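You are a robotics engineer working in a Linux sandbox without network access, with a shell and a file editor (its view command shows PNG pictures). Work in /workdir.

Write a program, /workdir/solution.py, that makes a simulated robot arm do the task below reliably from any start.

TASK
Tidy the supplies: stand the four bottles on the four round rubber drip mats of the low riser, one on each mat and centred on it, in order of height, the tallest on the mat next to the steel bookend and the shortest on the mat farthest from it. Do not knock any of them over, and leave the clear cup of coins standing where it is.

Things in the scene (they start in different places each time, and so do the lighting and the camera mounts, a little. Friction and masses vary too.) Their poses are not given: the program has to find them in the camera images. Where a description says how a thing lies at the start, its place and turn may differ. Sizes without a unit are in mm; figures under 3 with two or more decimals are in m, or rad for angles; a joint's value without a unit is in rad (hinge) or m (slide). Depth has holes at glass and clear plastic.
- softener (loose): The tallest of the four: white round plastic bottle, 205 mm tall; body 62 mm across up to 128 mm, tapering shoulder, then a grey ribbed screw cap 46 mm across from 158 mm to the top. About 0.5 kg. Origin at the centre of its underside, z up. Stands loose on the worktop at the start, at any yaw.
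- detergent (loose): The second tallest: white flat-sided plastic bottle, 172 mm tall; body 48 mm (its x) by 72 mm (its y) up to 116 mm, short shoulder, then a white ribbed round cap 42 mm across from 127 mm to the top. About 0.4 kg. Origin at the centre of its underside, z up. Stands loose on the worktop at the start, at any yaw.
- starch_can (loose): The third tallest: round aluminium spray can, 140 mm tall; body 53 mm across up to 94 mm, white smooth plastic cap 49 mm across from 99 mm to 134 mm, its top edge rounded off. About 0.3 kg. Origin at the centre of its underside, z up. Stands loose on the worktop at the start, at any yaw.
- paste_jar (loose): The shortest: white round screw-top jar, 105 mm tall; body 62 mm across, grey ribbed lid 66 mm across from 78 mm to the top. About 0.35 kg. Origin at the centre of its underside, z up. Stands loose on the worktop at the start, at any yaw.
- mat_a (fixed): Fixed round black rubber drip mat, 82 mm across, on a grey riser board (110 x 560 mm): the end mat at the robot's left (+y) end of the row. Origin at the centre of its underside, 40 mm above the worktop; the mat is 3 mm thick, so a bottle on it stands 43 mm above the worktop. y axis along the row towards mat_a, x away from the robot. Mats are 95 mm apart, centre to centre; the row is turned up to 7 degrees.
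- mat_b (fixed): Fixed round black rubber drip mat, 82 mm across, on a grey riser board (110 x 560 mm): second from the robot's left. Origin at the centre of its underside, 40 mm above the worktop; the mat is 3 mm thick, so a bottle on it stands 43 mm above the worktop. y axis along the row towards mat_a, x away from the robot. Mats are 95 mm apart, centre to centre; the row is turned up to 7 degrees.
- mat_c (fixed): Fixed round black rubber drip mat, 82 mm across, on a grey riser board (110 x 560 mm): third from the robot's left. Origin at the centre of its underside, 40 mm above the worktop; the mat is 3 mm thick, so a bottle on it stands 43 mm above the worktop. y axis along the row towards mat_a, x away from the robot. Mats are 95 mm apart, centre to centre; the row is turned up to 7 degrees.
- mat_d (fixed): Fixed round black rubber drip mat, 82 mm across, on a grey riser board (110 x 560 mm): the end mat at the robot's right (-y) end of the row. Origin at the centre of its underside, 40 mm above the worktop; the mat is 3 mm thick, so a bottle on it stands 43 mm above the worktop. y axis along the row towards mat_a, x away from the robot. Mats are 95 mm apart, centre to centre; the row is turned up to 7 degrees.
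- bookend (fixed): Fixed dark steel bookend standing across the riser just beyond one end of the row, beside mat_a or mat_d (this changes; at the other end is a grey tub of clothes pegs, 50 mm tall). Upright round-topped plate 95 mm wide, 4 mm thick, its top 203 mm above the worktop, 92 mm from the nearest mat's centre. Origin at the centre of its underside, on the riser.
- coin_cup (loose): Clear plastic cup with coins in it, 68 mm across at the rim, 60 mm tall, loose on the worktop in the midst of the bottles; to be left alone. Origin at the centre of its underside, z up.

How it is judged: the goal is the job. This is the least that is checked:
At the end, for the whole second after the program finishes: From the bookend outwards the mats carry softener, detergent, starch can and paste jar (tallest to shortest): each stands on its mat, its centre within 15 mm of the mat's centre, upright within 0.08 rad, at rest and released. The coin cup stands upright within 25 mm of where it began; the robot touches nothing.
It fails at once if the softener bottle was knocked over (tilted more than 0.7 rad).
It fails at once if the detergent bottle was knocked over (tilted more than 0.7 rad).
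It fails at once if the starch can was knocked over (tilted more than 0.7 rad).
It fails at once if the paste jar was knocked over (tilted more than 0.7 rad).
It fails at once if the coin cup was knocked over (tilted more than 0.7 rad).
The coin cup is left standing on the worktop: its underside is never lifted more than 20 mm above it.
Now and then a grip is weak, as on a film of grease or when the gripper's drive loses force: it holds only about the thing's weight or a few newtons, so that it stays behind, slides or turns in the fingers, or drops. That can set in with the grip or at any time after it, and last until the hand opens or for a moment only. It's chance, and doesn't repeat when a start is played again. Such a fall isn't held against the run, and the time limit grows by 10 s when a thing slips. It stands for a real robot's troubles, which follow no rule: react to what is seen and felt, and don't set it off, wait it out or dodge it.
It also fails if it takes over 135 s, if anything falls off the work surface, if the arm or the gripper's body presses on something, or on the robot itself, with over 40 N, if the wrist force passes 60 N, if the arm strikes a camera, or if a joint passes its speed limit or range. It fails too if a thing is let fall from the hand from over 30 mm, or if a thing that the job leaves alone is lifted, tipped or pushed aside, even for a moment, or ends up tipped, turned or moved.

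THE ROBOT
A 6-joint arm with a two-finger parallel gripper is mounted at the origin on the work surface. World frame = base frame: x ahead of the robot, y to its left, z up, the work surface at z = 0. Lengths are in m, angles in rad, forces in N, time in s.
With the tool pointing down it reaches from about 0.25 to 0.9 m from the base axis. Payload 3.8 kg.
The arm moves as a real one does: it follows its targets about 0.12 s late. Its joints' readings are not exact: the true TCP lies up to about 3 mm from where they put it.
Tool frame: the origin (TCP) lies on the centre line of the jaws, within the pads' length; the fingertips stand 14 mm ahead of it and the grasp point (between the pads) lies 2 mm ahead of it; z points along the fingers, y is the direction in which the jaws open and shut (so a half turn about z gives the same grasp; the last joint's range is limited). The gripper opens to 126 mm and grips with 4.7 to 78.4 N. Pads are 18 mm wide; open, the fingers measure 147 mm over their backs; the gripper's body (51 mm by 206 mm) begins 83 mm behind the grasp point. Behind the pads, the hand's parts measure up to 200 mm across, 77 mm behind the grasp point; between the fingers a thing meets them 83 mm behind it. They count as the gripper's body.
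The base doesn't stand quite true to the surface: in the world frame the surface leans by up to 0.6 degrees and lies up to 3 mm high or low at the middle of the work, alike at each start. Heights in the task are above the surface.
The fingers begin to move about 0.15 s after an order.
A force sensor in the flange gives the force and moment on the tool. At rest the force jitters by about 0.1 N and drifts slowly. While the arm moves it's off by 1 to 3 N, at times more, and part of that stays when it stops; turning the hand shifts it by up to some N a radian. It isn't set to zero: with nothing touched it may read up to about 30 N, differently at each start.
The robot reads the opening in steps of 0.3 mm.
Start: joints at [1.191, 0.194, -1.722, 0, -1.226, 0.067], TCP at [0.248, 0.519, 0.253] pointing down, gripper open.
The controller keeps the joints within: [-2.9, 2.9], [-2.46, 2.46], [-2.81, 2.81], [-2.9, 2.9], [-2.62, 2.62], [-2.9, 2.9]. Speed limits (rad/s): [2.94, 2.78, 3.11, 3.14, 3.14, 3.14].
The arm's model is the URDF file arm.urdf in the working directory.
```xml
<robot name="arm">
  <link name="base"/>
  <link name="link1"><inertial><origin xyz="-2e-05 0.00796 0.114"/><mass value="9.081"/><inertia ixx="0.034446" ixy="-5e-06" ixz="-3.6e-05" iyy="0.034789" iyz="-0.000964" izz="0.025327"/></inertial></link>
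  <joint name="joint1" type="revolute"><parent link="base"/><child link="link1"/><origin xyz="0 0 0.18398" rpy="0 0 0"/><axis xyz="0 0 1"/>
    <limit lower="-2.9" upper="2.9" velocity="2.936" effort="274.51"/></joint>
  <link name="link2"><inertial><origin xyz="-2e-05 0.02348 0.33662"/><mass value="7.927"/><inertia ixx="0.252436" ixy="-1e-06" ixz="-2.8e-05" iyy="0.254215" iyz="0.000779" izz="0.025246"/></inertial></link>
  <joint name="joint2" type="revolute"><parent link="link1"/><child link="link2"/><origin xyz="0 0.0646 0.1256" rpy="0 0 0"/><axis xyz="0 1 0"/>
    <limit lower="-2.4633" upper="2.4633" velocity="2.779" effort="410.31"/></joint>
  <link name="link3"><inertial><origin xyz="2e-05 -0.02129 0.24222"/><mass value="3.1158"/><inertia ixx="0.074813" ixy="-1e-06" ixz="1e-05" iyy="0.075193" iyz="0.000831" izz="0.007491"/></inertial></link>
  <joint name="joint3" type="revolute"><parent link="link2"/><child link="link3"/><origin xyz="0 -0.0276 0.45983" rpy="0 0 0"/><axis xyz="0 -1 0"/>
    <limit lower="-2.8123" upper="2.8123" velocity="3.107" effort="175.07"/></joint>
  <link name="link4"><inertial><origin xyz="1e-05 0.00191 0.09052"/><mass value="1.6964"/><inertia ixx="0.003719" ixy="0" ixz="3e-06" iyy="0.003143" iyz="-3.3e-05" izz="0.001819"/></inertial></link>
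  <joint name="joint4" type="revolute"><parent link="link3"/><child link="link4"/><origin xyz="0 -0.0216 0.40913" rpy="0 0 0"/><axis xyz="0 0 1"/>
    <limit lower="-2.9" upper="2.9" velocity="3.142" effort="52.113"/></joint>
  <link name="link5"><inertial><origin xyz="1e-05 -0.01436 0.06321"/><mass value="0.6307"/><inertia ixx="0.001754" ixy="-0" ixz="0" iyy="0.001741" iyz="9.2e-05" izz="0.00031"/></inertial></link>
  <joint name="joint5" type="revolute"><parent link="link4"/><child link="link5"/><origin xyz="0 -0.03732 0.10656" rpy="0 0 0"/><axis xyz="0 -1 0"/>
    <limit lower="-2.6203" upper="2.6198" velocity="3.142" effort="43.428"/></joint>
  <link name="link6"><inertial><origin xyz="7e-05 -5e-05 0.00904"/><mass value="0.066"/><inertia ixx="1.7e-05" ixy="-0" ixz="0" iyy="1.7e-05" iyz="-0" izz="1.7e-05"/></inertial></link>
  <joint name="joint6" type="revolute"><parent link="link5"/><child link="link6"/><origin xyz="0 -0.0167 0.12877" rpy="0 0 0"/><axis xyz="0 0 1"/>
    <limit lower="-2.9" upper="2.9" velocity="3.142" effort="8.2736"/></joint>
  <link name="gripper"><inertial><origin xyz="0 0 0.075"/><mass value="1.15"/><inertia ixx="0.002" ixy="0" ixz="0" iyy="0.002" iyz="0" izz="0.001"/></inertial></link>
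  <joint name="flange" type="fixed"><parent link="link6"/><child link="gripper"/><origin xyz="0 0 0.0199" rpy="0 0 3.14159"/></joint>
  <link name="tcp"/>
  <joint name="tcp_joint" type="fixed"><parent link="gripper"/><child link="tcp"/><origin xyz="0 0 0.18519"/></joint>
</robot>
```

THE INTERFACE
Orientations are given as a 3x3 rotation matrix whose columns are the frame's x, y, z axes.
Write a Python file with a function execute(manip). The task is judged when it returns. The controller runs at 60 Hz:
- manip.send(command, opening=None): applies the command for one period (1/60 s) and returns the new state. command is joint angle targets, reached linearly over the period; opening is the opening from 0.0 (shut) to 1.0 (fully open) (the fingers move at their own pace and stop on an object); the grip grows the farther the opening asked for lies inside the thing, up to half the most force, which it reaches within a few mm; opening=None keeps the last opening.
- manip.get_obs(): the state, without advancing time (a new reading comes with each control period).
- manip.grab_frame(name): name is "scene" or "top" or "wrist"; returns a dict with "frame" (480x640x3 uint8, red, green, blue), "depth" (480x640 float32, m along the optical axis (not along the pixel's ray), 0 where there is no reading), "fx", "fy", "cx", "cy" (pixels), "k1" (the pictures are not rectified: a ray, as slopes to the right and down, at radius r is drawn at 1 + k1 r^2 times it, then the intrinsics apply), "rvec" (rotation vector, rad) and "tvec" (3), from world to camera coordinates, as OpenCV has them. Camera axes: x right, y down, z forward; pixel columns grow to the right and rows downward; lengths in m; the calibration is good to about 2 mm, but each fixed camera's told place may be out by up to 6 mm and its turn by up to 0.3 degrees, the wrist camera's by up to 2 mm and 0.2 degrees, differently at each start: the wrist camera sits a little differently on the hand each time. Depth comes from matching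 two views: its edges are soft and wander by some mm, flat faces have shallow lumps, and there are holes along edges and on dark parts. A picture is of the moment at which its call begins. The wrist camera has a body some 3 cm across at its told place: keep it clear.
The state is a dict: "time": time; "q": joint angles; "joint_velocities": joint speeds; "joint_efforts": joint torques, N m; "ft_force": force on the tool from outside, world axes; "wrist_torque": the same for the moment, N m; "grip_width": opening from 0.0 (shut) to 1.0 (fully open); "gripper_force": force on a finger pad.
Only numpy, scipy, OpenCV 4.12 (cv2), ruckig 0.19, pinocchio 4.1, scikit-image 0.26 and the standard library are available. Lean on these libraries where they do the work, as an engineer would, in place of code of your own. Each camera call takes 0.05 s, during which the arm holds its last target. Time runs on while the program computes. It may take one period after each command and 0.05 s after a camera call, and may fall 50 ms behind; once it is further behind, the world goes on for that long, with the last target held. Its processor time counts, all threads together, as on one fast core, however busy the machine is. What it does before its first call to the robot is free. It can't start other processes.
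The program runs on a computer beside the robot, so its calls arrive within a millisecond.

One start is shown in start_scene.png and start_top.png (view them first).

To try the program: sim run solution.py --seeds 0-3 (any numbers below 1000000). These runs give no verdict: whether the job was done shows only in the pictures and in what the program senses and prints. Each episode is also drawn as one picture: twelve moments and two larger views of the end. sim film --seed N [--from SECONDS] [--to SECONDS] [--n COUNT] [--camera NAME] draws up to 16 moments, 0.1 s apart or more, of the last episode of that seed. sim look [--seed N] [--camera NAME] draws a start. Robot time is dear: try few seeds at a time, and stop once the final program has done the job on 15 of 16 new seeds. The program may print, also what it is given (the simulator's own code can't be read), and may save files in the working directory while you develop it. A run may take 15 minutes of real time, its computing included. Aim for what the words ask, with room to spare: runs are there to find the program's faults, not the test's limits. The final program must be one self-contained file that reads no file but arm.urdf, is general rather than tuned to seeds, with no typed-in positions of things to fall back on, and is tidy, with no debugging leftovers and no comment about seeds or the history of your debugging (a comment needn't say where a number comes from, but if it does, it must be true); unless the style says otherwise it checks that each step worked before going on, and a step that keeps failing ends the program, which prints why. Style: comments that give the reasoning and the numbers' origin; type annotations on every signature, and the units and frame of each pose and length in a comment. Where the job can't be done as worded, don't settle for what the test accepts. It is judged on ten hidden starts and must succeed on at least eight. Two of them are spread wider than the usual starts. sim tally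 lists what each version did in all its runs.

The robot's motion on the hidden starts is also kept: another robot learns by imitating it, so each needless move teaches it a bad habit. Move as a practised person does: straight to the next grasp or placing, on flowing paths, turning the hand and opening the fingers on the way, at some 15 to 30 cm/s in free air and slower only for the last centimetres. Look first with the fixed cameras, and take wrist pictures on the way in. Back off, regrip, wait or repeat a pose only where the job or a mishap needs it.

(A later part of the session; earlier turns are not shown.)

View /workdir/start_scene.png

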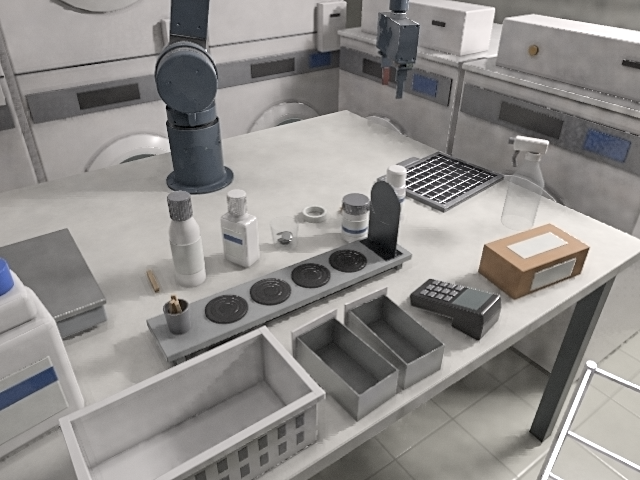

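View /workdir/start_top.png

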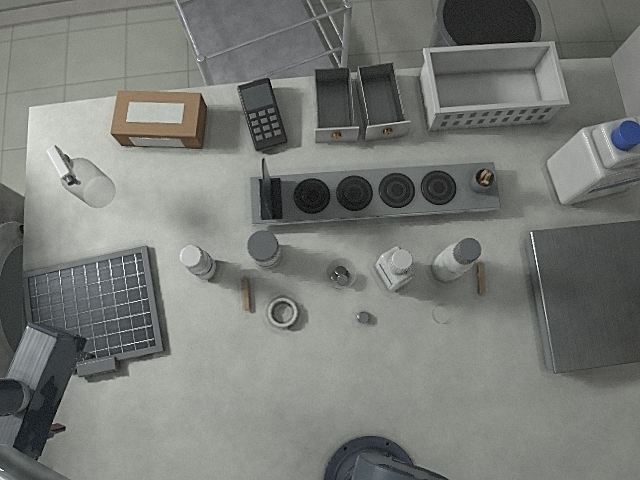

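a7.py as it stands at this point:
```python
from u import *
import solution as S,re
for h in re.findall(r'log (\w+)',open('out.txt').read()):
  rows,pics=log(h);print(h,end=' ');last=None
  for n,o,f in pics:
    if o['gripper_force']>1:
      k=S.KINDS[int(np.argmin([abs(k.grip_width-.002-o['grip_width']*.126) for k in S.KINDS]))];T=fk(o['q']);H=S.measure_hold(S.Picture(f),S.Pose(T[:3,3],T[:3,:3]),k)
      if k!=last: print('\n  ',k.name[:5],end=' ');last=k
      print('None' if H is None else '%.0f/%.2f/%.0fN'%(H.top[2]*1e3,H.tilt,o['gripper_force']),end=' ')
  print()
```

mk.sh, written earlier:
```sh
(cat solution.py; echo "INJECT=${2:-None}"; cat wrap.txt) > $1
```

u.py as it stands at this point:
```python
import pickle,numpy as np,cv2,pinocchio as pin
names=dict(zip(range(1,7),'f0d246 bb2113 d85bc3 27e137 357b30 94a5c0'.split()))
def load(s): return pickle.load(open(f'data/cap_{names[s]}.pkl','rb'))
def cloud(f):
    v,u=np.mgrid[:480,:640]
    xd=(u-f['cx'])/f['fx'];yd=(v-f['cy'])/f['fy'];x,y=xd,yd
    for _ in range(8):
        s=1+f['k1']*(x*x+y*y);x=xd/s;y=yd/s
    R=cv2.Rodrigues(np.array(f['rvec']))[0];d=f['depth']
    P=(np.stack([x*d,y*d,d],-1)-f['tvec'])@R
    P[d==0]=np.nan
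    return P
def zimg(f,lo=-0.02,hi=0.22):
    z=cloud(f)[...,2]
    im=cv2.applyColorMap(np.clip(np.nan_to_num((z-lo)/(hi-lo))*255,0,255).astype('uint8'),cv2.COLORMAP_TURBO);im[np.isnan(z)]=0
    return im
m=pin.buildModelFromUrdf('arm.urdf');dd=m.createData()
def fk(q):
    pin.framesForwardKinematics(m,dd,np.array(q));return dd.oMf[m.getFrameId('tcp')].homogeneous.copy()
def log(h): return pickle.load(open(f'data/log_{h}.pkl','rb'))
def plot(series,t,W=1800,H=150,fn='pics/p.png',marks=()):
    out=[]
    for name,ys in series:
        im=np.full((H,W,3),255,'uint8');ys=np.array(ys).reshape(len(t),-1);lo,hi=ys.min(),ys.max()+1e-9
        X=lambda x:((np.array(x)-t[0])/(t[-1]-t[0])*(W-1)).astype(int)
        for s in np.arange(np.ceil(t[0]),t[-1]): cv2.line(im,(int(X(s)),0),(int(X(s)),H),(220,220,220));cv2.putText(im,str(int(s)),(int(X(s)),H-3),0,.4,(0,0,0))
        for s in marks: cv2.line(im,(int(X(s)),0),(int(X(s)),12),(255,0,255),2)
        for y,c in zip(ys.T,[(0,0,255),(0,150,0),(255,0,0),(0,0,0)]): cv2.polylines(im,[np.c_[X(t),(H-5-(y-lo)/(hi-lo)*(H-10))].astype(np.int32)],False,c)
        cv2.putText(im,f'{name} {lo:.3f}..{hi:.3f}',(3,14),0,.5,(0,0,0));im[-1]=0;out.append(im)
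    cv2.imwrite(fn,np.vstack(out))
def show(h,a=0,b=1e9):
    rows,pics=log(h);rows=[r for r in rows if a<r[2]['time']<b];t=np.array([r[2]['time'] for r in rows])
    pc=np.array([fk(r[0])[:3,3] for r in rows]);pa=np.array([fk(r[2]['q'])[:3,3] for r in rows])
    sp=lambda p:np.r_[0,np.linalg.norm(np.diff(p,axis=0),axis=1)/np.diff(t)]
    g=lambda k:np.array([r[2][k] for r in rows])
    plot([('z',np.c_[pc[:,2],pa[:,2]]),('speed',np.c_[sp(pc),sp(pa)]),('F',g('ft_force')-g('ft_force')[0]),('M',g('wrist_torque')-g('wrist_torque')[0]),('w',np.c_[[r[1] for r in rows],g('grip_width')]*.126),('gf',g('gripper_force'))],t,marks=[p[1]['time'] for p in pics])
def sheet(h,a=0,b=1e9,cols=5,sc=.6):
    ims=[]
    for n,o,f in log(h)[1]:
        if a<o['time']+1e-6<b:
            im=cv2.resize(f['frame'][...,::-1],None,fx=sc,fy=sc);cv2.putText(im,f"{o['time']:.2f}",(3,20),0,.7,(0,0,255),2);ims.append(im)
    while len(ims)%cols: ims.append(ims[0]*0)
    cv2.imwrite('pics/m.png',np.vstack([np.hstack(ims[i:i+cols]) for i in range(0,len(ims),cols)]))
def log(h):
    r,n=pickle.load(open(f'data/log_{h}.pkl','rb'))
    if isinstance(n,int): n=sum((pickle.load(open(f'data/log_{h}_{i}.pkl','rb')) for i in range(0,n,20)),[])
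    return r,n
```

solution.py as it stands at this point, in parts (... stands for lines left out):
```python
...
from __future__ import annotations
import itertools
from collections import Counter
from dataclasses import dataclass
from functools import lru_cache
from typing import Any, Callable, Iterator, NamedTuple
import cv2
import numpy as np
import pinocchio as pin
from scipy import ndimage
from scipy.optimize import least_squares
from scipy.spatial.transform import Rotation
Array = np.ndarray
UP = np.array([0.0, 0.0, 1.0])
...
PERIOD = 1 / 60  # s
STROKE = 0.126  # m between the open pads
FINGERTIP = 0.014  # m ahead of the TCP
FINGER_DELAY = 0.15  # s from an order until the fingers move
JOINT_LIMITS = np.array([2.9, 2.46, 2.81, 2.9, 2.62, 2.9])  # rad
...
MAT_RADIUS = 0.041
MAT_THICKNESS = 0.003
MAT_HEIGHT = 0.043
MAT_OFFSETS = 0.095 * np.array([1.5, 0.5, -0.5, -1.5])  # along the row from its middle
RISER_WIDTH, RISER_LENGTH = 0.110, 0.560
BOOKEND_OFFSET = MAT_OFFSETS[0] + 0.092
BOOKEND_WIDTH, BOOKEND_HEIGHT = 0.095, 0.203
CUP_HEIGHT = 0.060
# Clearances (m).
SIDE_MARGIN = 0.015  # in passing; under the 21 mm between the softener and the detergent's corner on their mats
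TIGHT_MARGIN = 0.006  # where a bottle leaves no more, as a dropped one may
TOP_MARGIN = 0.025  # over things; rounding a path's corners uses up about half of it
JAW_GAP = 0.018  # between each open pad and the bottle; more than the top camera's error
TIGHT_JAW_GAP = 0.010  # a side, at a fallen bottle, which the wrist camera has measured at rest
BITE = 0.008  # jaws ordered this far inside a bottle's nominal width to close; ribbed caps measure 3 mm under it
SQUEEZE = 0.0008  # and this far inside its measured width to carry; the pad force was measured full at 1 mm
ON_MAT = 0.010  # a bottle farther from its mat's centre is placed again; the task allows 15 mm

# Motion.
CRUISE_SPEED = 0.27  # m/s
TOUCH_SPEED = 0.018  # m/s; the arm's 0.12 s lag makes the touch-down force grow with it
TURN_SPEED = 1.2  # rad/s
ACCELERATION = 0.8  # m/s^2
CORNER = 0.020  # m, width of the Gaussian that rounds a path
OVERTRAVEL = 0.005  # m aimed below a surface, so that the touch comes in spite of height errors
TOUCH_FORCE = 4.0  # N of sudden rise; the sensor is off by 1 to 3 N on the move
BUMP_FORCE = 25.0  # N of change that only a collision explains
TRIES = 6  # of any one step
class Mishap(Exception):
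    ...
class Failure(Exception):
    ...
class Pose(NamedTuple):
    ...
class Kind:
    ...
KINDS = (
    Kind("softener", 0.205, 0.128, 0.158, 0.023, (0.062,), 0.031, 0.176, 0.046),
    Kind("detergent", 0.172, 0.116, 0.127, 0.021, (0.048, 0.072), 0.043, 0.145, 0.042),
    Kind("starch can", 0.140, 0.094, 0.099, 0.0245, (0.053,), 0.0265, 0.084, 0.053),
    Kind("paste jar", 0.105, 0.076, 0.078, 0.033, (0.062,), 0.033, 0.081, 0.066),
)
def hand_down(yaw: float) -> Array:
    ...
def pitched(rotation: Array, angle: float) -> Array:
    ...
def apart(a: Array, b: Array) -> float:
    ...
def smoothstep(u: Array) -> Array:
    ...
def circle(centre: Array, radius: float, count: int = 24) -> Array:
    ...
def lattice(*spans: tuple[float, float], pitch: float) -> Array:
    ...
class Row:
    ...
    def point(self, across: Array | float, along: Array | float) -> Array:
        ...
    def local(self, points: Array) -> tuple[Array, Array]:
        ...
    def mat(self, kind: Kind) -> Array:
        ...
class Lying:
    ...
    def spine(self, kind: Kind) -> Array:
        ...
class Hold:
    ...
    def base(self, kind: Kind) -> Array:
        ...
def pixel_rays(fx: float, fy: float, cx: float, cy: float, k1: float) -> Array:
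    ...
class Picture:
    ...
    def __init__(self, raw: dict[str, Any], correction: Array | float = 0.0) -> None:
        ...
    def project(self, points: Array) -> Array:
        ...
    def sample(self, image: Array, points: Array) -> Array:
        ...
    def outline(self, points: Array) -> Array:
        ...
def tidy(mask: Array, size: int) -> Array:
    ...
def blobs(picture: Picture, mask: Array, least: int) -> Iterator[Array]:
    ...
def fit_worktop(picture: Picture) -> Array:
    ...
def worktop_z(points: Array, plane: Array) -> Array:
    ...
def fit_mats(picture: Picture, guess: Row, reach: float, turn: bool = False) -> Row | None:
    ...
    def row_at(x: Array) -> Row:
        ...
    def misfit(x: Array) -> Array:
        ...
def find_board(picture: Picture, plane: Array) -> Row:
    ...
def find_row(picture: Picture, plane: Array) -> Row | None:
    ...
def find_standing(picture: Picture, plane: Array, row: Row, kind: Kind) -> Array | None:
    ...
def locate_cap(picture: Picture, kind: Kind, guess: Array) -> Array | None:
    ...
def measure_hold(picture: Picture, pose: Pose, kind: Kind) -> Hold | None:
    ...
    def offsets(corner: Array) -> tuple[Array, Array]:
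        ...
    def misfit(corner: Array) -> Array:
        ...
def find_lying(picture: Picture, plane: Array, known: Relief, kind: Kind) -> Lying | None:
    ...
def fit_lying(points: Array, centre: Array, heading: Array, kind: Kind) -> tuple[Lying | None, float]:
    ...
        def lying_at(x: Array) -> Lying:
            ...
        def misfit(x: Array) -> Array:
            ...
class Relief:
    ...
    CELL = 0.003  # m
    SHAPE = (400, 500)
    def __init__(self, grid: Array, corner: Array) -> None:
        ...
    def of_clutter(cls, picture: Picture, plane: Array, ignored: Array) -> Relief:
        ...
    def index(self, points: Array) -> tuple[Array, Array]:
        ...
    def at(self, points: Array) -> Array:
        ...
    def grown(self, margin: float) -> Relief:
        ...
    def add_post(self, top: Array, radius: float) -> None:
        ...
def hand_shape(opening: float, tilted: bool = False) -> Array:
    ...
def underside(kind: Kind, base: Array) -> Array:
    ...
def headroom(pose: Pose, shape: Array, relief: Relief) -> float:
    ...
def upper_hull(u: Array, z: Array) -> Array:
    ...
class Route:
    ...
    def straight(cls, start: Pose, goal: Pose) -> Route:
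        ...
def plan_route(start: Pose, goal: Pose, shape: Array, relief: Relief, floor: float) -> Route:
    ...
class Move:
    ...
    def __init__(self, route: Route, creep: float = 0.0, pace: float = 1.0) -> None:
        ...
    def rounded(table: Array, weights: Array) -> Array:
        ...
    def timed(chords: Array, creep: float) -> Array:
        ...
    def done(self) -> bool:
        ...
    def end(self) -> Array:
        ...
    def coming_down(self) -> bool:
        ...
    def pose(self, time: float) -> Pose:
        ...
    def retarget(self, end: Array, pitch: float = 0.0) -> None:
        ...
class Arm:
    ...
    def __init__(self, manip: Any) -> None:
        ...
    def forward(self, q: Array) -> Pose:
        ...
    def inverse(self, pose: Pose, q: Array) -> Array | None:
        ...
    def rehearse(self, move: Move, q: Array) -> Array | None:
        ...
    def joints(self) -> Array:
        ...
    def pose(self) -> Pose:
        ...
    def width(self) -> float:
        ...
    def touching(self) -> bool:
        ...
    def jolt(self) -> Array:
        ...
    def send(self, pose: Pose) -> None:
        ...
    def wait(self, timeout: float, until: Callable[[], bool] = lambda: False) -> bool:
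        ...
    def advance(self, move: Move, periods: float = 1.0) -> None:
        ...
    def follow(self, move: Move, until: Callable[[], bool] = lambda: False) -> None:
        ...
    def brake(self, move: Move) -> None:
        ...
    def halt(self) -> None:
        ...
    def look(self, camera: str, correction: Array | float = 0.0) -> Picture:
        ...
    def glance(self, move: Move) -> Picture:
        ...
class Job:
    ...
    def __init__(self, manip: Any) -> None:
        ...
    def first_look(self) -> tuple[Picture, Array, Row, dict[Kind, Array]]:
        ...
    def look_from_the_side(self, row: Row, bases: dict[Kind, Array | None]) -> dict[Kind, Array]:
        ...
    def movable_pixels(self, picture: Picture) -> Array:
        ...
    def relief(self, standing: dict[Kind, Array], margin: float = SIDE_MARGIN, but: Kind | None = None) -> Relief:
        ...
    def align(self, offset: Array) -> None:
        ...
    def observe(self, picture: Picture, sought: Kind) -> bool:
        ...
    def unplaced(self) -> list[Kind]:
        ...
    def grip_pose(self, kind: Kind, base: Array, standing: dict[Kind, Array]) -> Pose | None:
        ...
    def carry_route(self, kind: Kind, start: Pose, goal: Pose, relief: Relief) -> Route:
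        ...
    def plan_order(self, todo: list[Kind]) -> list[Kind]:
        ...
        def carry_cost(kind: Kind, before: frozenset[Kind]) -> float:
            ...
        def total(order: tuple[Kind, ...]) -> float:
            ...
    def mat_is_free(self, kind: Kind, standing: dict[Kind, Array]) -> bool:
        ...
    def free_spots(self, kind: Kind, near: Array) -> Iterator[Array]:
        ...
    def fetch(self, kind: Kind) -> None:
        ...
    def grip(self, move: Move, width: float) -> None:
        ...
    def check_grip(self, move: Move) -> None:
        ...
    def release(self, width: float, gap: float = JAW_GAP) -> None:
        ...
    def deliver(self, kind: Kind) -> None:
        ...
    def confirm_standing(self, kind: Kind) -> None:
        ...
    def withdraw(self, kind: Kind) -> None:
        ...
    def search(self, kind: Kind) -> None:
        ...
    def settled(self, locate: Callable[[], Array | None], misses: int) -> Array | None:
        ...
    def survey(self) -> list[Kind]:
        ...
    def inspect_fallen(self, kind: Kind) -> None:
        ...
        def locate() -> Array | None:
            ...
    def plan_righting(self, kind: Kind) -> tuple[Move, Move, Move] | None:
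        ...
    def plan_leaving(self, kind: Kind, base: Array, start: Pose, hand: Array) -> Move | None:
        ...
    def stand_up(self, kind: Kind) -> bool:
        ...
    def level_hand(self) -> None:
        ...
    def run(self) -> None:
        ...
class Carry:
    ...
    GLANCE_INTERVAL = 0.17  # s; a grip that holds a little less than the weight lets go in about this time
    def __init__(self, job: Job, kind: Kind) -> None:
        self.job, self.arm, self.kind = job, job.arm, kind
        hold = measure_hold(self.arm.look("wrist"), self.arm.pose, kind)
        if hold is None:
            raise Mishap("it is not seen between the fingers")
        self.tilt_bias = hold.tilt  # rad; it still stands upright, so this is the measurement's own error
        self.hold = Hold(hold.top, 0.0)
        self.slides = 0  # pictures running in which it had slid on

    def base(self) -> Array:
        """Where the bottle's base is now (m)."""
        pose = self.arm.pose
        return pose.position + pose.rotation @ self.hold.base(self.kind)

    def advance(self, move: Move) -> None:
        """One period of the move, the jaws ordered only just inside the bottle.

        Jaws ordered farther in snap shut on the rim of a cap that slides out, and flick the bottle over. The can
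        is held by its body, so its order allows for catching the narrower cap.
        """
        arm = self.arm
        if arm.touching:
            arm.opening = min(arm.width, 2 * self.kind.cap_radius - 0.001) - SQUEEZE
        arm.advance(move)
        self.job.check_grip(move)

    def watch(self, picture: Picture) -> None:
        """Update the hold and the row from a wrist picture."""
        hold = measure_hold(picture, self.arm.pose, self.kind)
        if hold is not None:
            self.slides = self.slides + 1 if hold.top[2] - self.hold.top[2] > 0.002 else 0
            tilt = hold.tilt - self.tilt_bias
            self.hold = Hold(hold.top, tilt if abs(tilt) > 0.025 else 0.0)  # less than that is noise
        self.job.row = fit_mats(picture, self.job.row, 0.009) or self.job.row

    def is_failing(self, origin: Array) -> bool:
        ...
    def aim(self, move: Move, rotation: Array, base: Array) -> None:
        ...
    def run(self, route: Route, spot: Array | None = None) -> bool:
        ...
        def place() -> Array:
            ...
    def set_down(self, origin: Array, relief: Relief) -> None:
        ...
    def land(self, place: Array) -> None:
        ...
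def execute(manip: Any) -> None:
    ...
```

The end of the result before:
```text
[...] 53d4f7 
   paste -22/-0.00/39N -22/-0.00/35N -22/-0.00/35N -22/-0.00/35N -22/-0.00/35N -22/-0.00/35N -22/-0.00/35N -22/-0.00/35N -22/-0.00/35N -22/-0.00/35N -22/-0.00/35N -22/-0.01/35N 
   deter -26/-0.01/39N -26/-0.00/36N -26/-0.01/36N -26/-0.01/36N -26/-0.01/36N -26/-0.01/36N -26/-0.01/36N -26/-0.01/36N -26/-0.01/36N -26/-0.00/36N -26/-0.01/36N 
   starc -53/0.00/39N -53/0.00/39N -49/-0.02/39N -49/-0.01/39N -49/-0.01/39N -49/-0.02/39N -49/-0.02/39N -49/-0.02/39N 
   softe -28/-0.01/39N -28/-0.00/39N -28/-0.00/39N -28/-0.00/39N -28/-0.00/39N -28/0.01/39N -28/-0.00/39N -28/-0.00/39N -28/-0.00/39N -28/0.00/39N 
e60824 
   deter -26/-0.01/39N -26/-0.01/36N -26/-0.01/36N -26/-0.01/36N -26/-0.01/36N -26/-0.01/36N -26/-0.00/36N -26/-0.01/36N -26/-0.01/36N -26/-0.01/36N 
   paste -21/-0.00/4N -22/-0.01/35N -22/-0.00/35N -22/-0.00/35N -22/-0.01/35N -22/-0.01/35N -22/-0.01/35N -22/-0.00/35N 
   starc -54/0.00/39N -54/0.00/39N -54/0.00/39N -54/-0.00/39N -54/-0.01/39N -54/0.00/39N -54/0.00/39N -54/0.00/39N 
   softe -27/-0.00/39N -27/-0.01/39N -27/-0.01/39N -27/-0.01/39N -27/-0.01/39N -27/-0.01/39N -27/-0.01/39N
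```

```bash
cd /workdir; python3 - <<'E'
w=open('wrap.txt').read()
a=w.index("        if s.rows and INJECT");b=w.index("        r=s.m.send")
w=w[:a]+'''        if s.rows:
            r=s.rows[-1][2]; held=r['gripper_force']>0.3
            if r['gripper_force']>20 and not s.was:
                s.n+=1; s.was=True; s.t0=r['time']+INJECT.get(s.n,99); s.w=None
            if s.was and o>r['grip_width']+0.05: s.was=False; s.t0=None
            if s.t0 and r['time']>s.t0:
                s.w=s.w or r['grip_width']
                if held: o=s.w+0.00053/0.126
'''+w[b:]
open('wrap2.txt','w').write(w)
E
(cat solution.py; echo "INJECT={1:0.04,3:0.3,5:0.04,7:0.04}"; cat wrap2.txt) > weaktest.py; rm data/log_*; sim run weaktest.py --seeds 102-104 | tee out.txt; python3 a7.py; sim tally | tail -4
```

```text
seed 102: ran (27.28 s, 0.15 s of it while the program computed)
  peaks (forces smoothed over 0.04 s; joint_speed as a share of its limit): {'wrist_N': 45.82, 'joint_speed': 0.31}
  printed:
    The starch can slides in the fingers; setting it down to grip it again.
    Done. Measured from the mats' centres: softener 1 mm, detergent 1 mm, starch can 1 mm, paste jar 1 mm.
    log d517cb gaps []
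seed 103: ran (24.4 s, 0.35 s of it while the program computed)
  peaks (forces smoothed over 0.04 s; joint_speed as a share of its limit): {'wrist_N': 27.06, 'joint_speed': 0.34}
  printed:
    Done. Measured from the mats' centres: softener 3 mm, detergent 1 mm, starch can 1 mm, paste jar 1 mm.
    log 9fab0c gaps []
seed 104: ran (32.67 s, 0.21 s of it while the program computed)
  peaks (forces smoothed over 0.04 s; joint_speed as a share of its limit): {'wrist_N': 21.13, 'joint_speed': 0.38}
  printed:
    Trouble with the softener at 6.2 s: it does not stand where it was let go.
    Done. Measured from the mats' centres: softener 1 mm, detergent 2 mm, starch can 1 mm, paste jar 1 mm.
    log 919960 gaps [(7.5, 0.15)]
seed 102 drawn, picture: /workdir/pics/film_47_102.png
seed 103 drawn, picture: /workdir/pics/film_47_103.png
seed 104 drawn, picture: /workdir/pics/film_47_104.png
3 run
d517cb 
   starc -54/0.01/3N -41/0.01/39N -24/-0.00/21N -57/0.00/3N -57/0.01/7N -57/-0.00/6N -57/-0.01/6N -57/-0.00/6N -57/0.00/6N -57/0.01/6N -57/-0.00/6N -57/0.00/6N -57/-0.00/6N -57/0.00/6N -57/0.01/6N 
   paste -22/-0.00/39N -22/-0.00/33N -22/-0.01/33N -22/-0.00/33N -22/-0.01/33N -22/-0.01/33N -22/-0.00/33N -22/-0.00/33N 
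   softe -27/-0.00/39N -27/-0.01/39N -27/-0.01/39N -27/-0.01/39N -27/-0.00/39N -27/0.00/39N -27/-0.00/39N -27/-0.00/39N 
   deter -25/-0.01/39N -25/-0.01/36N -25/-0.00/36N -25/-0.01/36N -25/-0.01/36N -25/-0.00/36N -25/-0.00/36N 
9fab0c 
   softe -28/-0.01/39N -27/0.00/4N -26/-0.01/3N -25/0.03/3N -24/0.08/4N -22/-0.01/4N -21/0.02/4N -21/0.02/4N 
   deter -24/-0.00/39N -24/-0.01/36N -24/-0.01/36N -24/-0.00/36N -24/-0.00/36N -24/-0.00/36N 
   paste -22/-0.00/2N -22/-0.01/35N -22/-0.01/35N -22/-0.01/35N -22/-0.01/35N -22/-0.01/35N -22/-0.01/35N 
   starc -54/0.00/39N -54/-0.00/39N -54/0.00/39N -54/0.00/39N -54/0.00/39N -54/0.00/39N -54/-0.01/39N -54/-0.01/39N -54/-0.00/39N -54/-0.01/39N 
919960 
   softe -28/-0.00/39N -27/0.01/5N -25/-0.02/3N -24/0.04/3N -23/0.10/3N -22/0.00/3N -20/0.05/4N -19/0.06/3N -18/0.01/3N -18/0.05/3N -17/0.02/3N -16/-0.07/4N -27/-0.00/39N -27/-0.00/39N -27/-0.00/39N 
   starc -54/-0.00/39N -53/0.00/39N -53/0.00/39N -54/0.00/39N -53/0.00/39N -53/0.00/39N -53/0.00/39N -53/0.00/39N -53/0.00/39N -54/-0.00/39N -53/0.00/39N -53/0.00/39N 
   deter -26/-0.00/39N -26/-0.00/36N -26/-0.00/36N -26/-0.01/36N -26/-0.00/36N -26/-0.00/36N -26/-0.00/36N -26/-0.00/36N -26/-0.00/36N 
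   paste -22/0.00/2N -22/-0.00/35N -22/0.00/35N -22/-0.00/35N -22/-0.00/35N -22/0.00/35N -22/-0.00/35N -22/0.00/35N -22/0.00/35N 
version 9, forcetest.py: 1 runs, on seeds 1; peak wrist force 14 N, highest fall 0 mm, largest shift of a thing to be left alone 0 mm
version 10, dev.py: 6 runs, on seeds 108-113; peak wrist force 27 N, highest fall 0 mm, largest shift of a thing to be left alone 0 mm
version 11, weaktest.py: 3 runs, on seeds 102-104; peak wrist force 46 N, highest fall 9 mm, largest shift of a thing to be left alone 0 mm
The program as it stands hasn't run.
```

```bash
cd /workdir; python3 -c "
from u import *
show('d517cb',2,5.5)
for n,o,f in log('d517cb')[1][2:9]: print(o['time'],fk(o['q'])[:3,3].round(4))"
```

View /workdir/pics/p.png

```text
1.5167 [0.364  0.3649 0.2109]
2.4833 [0.3836 0.3392 0.084 ]
2.9833 [0.3792 0.3368 0.089 ]
3.1333 [0.3809 0.3392 0.1071]
3.5167 [0.3829 0.3416 0.1141]
3.8167 [0.3828 0.3414 0.1138]
3.9333 [0.3825 0.3412 0.1138]
```

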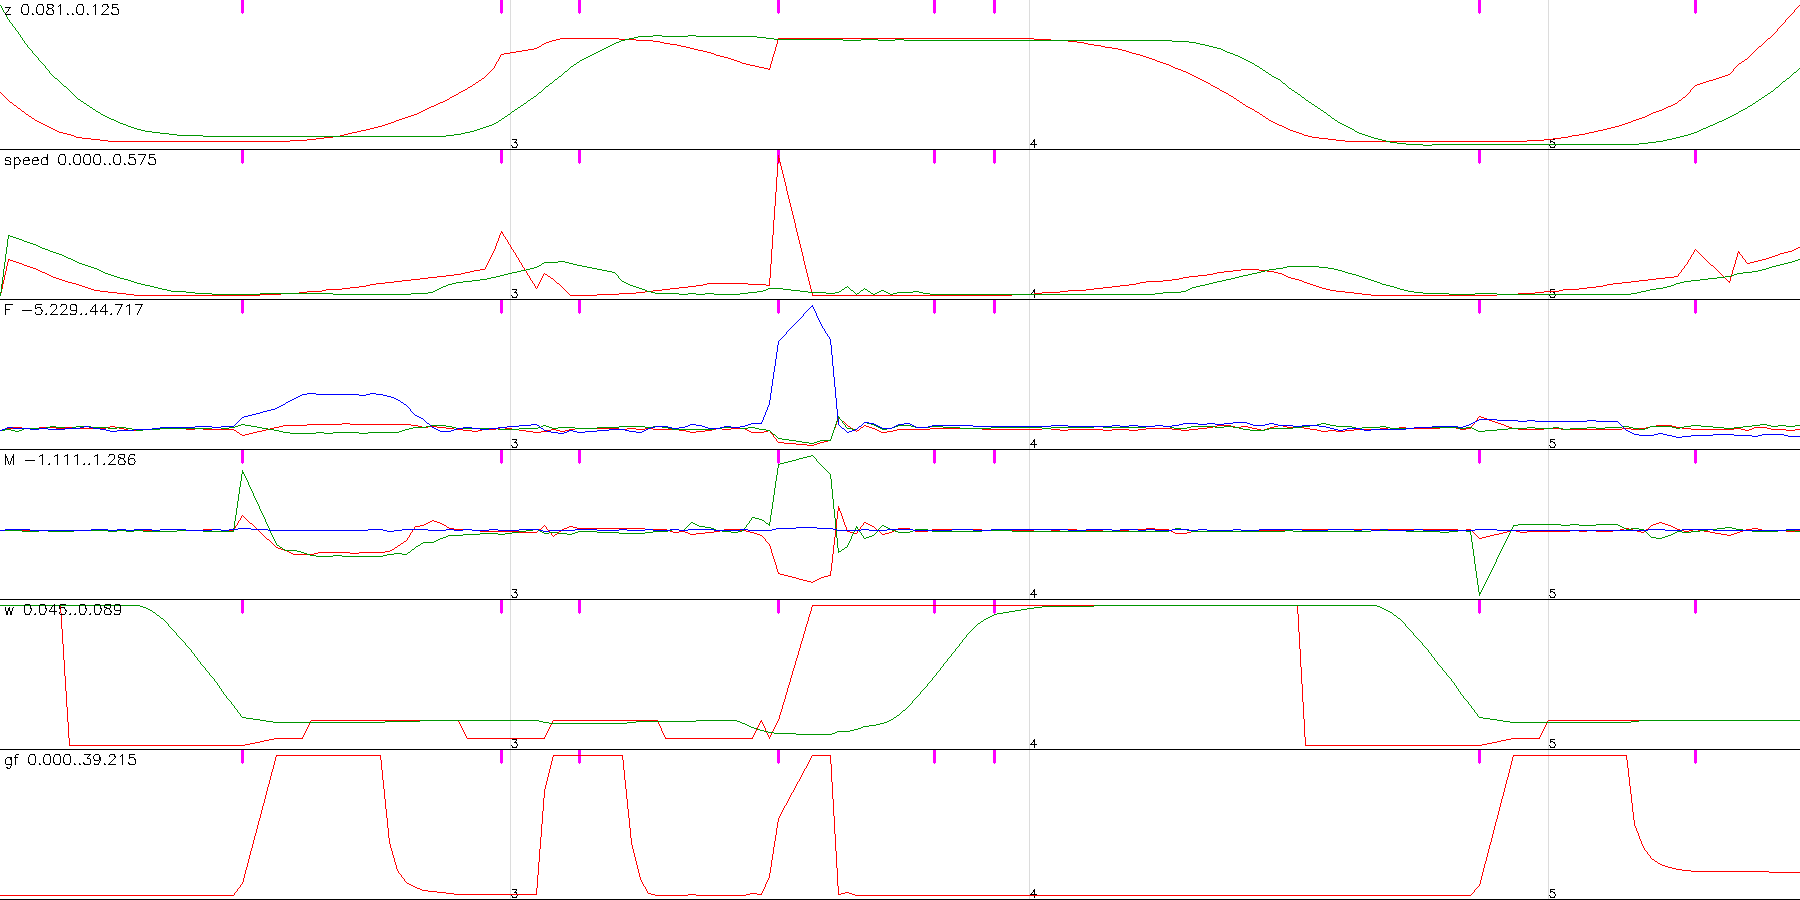

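```bash
cd /workdir; cat > ed11.py <<'E'
s=open('solution.py').read()
def rep(a,b):
    global s
    assert s.count(a)==1,a
    s=s.replace(a,b)
rep('SQUEEZE = 0.0008  # and this far inside its measured width to carry; the pad force was measured full at 1 mm',
    'SQUEEZE = 0.0004  # and this far inside its measured width to carry, which was measured to give about 25 N')
rep('''        Jaws ordered farther in snap shut on the rim of a cap that slides out, and flick the bottle over. The can
        is held by its body, so its order allows for catching the narrower cap.
        """
        arm = self.arm
        if arm.touching:
            arm.opening = min(arm.width, 2 * self.kind.cap_radius - 0.001) - SQUEEZE
''','''        Jaws ordered farther in snap shut on the rim of a cap that slides out, and flick the bottle over. A
        moderate grip also yields, and so spares the wrist, if a bottle that has slid touches down early. The can
        is held by its body, so until the descent its order allows for catching the narrower cap.
        """
        arm = self.arm
        if arm.touching:
            cap = np.inf if move.coming_down else 2 * self.kind.cap_radius - 0.001
            arm.opening = min(arm.width, cap) - SQUEEZE
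''')
rep('''            self.hold = Hold(hold.top, tilt if abs(tilt) > 0.025 else 0.0)  # less than that is noise
''','''            # Under 0.025 rad is noise, and a tilt that keeps changing is a loose bottle swinging about the vertical.
            stuck = abs(tilt) > 0.025 and abs(tilt - self.last_tilt) < 0.02
            self.hold, self.last_tilt = Hold(hold.top, tilt if stuck else 0.0), tilt
''')
rep('''        self.slides = 0 ''','''        self.last_tilt = 0.0  # rad, in the last picture
        self.slides = 0 ''')
open('solution.py','w').write(s)
E
python3 ed11.py; awk 'length>120{print FILENAME": "FNR}' solution.py; python3 - <<'E'
import ast
t=ast.parse(open('/workdir/solution.py').read())
for f in ast.walk(t):
    if isinstance(f,ast.FunctionDef) and (f.returns is None or any(a.annotation is None and a.arg not in('self','cls') for a in f.args.args)): print('unannotated',f.name)
src=open('/workdir/solution.py').read()
import re
for n in set(re.findall(r'^(?:def |class )?([A-Za-z_]+)\b(?: =|\(|:)',src,re.M))|set(re.findall(r'def (\w+)',src)):
    if len(re.findall(r'\b'+n+r'\b',src))<2: print('unused',n)
E
sim run solution.py --seeds 200-207
```

```text
unused Units
unused execute
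seed 200: ran (27.71 s, 0.36 s of it while the program computed)
  peaks (forces smoothed over 0.04 s; joint_speed as a share of its limit): {'wrist_N': 23.19, 'joint_speed': 0.38}
  printed:
    Done. Measured from the mats' centres: softener 2 mm, detergent 1 mm, starch can 1 mm, paste jar 3 mm.
seed 201: ran (26.4 s, 0.35 s of it while the program computed)
  peaks (forces smoothed over 0.04 s; joint_speed as a share of its limit): {'wrist_N': 22.9, 'joint_speed': 0.31}
  printed:
    Done. Measured from the mats' centres: softener 1 mm, detergent 0 mm, starch can 1 mm, paste jar 1 mm.
seed 202: ran (29.92 s, 0.35 s of it while the program computed)
  peaks (forces smoothed over 0.04 s; joint_speed as a share of its limit): {'wrist_N': 21.94, 'joint_speed': 0.26}
  printed:
    The softener slides in the fingers; setting it down to grip it again.
    Done. Measured from the mats' centres: softener 2 mm, detergent 2 mm, starch can 1 mm, paste jar 3 mm.
seed 203: ran (25.67 s, 0.33 s of it while the program computed)
  peaks (forces smoothed over 0.04 s; joint_speed as a share of its limit): {'wrist_N': 27.43, 'joint_speed': 0.3}
  printed:
    Done. Measured from the mats' centres: softener 2 mm, detergent 1 mm, starch can 2 mm, paste jar 2 mm.
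seed 204: ran (25.09 s, 0.19 s of it while the program computed)
  peaks (forces smoothed over 0.04 s; joint_speed as a share of its limit): {'wrist_N': 27.09, 'joint_speed': 0.28}
  printed:
    Done. Measured from the mats' centres: softener 1 mm, detergent 1 mm, starch can 2 mm, paste jar 1 mm.
seed 205: ran (26.83 s, 0.35 s of it while the program computed)
  peaks (forces smoothed over 0.04 s; joint_speed as a share of its limit): {'wrist_N': 25.38, 'joint_speed': 0.32}
  printed:
    Done. Measured from the mats' centres: softener 3 mm, detergent 1 mm, starch can 1 mm, paste jar 1 mm.
seed 206: ran (26.67 s, 0.18 s of it while the program computed)
  peaks (forces smoothed over 0.04 s; joint_speed as a share of its limit): {'wrist_N': 22.74, 'joint_speed': 0.29}
  printed:
    Done. Measured from the mats' centres: softener 2 mm, detergent 1 mm, starch can 1 mm, paste jar 2 mm.
seed 207: ran (27.16 s, 0.41 s of it while the program computed)
  peaks (forces smoothed over 0.04 s; joint_speed as a share of its limit): {'wrist_N': 24.07, 'joint_speed': 0.31}
  printed:
    Done. Measured from the mats' centres: softener 0 mm, detergent 1 mm, starch can 1 mm, paste jar 1 mm.
seed 200 drawn, picture: /workdir/pics/film_55_200.png
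seed 201 drawn, picture: /workdir/pics/film_55_201.png
seed 202 drawn, picture: /workdir/pics/film_55_202.png
seed 203 drawn, picture: /workdir/pics/film_55_203.png
seed 204 drawn, picture: /workdir/pics/film_55_204.png
seed 205 drawn, picture: /workdir/pics/film_55_205.png
seed 206 drawn, picture: /workdir/pics/film_55_206.png
seed 207 drawn, picture: /workdir/pics/film_55_207.png
8 run
```

```bash
cd /workdir; sim run solution.py --seeds 208-215; sim tally | tail -3
```

```text
seed 208: ran (25.69 s, 0.36 s of it while the program computed)
  peaks (forces smoothed over 0.04 s; joint_speed as a share of its limit): {'wrist_N': 25.37, 'joint_speed': 0.27}
  printed:
    Done. Measured from the mats' centres: softener 2 mm, detergent 1 mm, starch can 1 mm, paste jar 2 mm.
seed 209: ran (28.19 s, 0.41 s of it while the program computed)
  peaks (forces smoothed over 0.04 s; joint_speed as a share of its limit): {'wrist_N': 29.68, 'joint_speed': 0.28}
  printed:
    Done. Measured from the mats' centres: softener 1 mm, detergent 0 mm, starch can 0 mm, paste jar 1 mm.
seed 210: ran (27.81 s, 0.38 s of it while the program computed)
  peaks (forces smoothed over 0.04 s; joint_speed as a share of its limit): {'wrist_N': 21.58, 'joint_speed': 0.33}
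  printed:
    Done. Measured from the mats' centres: softener 3 mm, detergent 1 mm, starch can 3 mm, paste jar 2 mm.
seed 211: ran (25.32 s, 0.37 s of it while the program computed)
  peaks (forces smoothed over 0.04 s; joint_speed as a share of its limit): {'wrist_N': 20.62, 'joint_speed': 0.33}
  printed:
    Done. Measured from the mats' centres: softener 2 mm, detergent 1 mm, starch can 1 mm, paste jar 1 mm.
seed 212: ran (28.02 s, 0.26 s of it while the program computed)
  peaks (forces smoothed over 0.04 s; joint_speed as a share of its limit): {'wrist_N': 24.15, 'joint_speed': 0.34}
  printed:
    Done. Measured from the mats' centres: softener 0 mm, detergent 1 mm, starch can 4 mm, paste jar 2 mm.
seed 213: ran (24.77 s, 0.38 s of it while the program computed)
  peaks (forces smoothed over 0.04 s; joint_speed as a share of its limit): {'wrist_N': 25.98, 'joint_speed': 0.31}
  printed:
    Done. Measured from the mats' centres: softener 2 mm, detergent 4 mm, starch can 2 mm, paste jar 1 mm.
seed 214: ran (29.52 s, 0.47 s of it while the program computed)
  peaks (forces smoothed over 0.04 s; joint_speed as a share of its limit): {'wrist_N': 24.63, 'joint_speed': 0.34}
  printed:
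    The softener slides in the fingers; setting it down to grip it again.
    Done. Measured from the mats' centres: softener 2 mm, detergent 1 mm, starch can 2 mm, paste jar 3 mm.
seed 215: ran (26.55 s, 0.55 s of it while the program computed)
  peaks (forces smoothed over 0.04 s; joint_speed as a share of its limit): {'wrist_N': 25.84, 'joint_speed': 0.33}
  printed:
    Done. Measured from the mats' centres: softener 1 mm, detergent 0 mm, starch can 1 mm, paste jar 2 mm.
seed 208 drawn, picture: /workdir/pics/film_63_208.png
seed 209 drawn, picture: /workdir/pics/film_63_209.png
seed 210 drawn, picture: /workdir/pics/film_63_210.png
seed 211 drawn, picture: /workdir/pics/film_63_211.png
seed 212 drawn, picture: /workdir/pics/film_63_212.png
seed 213 drawn, picture: /workdir/pics/film_63_213.png
seed 214 drawn, picture: /workdir/pics/film_63_214.png
seed 215 drawn, picture: /workdir/pics/film_63_215.png
8 run
version 10, dev.py: 6 runs, on seeds 108-113; peak wrist force 27 N, highest fall 0 mm, largest shift of a thing to be left alone 0 mm
version 11, weaktest.py: 3 runs, on seeds 102-104; peak wrist force 46 N, highest fall 9 mm, largest shift of a thing to be left alone 0 mm
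version 12, solution.py as it stands: 16 runs, on seeds 200-215; peak wrist force 30 N, highest fall 0 mm, largest shift of a thing to be left alone 0 mm
```

```bash
cd /workdir; python3 -c "
import cv2,numpy as np,glob
ims=[]
for s in range(200,216):
    im=cv2.imread(glob.glob(f'pics/film_*_{s}.png')[0]);t=cv2.resize(im[510:640,940:1130],None,fx=2.5,fy=2.5,interpolation=cv2.INTER_CUBIC);cv2.putText(t,str(s),(5,22),0,.7,(0,0,255),2);ims.append(t)
cv2.imwrite('pics/m.png',np.vstack([np.hstack(ims[i:i+4]) for i in range(0,16,4)]))"
rm -rf data __pycache__ ed*.py a?.py t?.py u.py cap.py dev.py droptest.py weaktest.py forcetest.py wrap*.txt mk.sh out.txt; ls; grep -n -i 'seed\|debug\|print' solution.py
```

View /workdir/pics/m.png

```text
arm.urdf
pics
solution.py
start_scene.png
start_top.png
1028:            print(f"The {kind.name} slides in the fingers; setting it down to grip it again.")
1243:                print(f"Trouble with the {kind.name} at {self.arm.state['time']:.1f} s: {mishap}.")
1376:    """Do the job, and print how it ended."""
1381:        print(f"Stopped: {reason}.")
1384:    print(f"Done. Measured from the mats' centres: {', '.join(offsets)}.")
```

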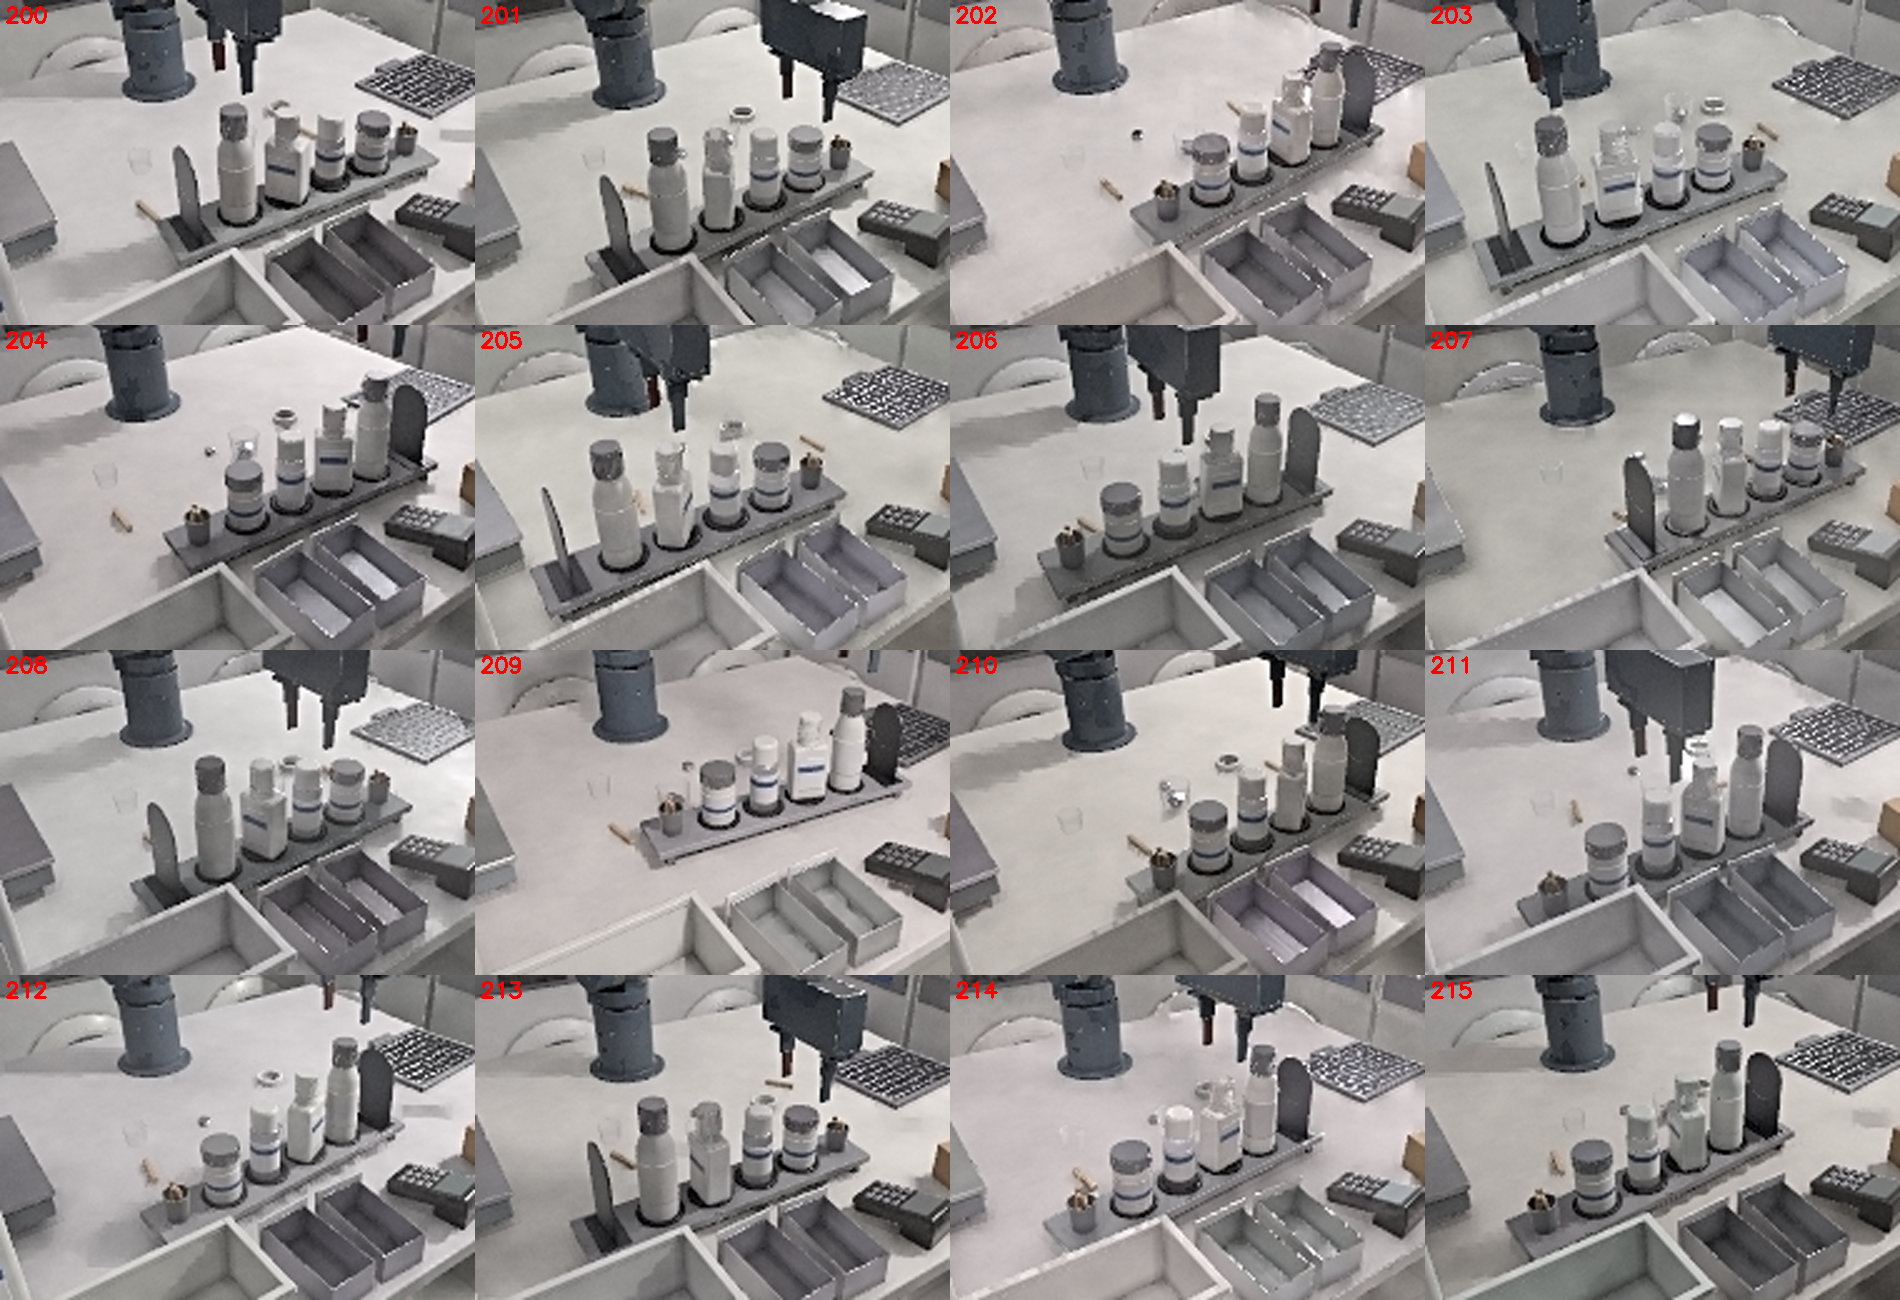

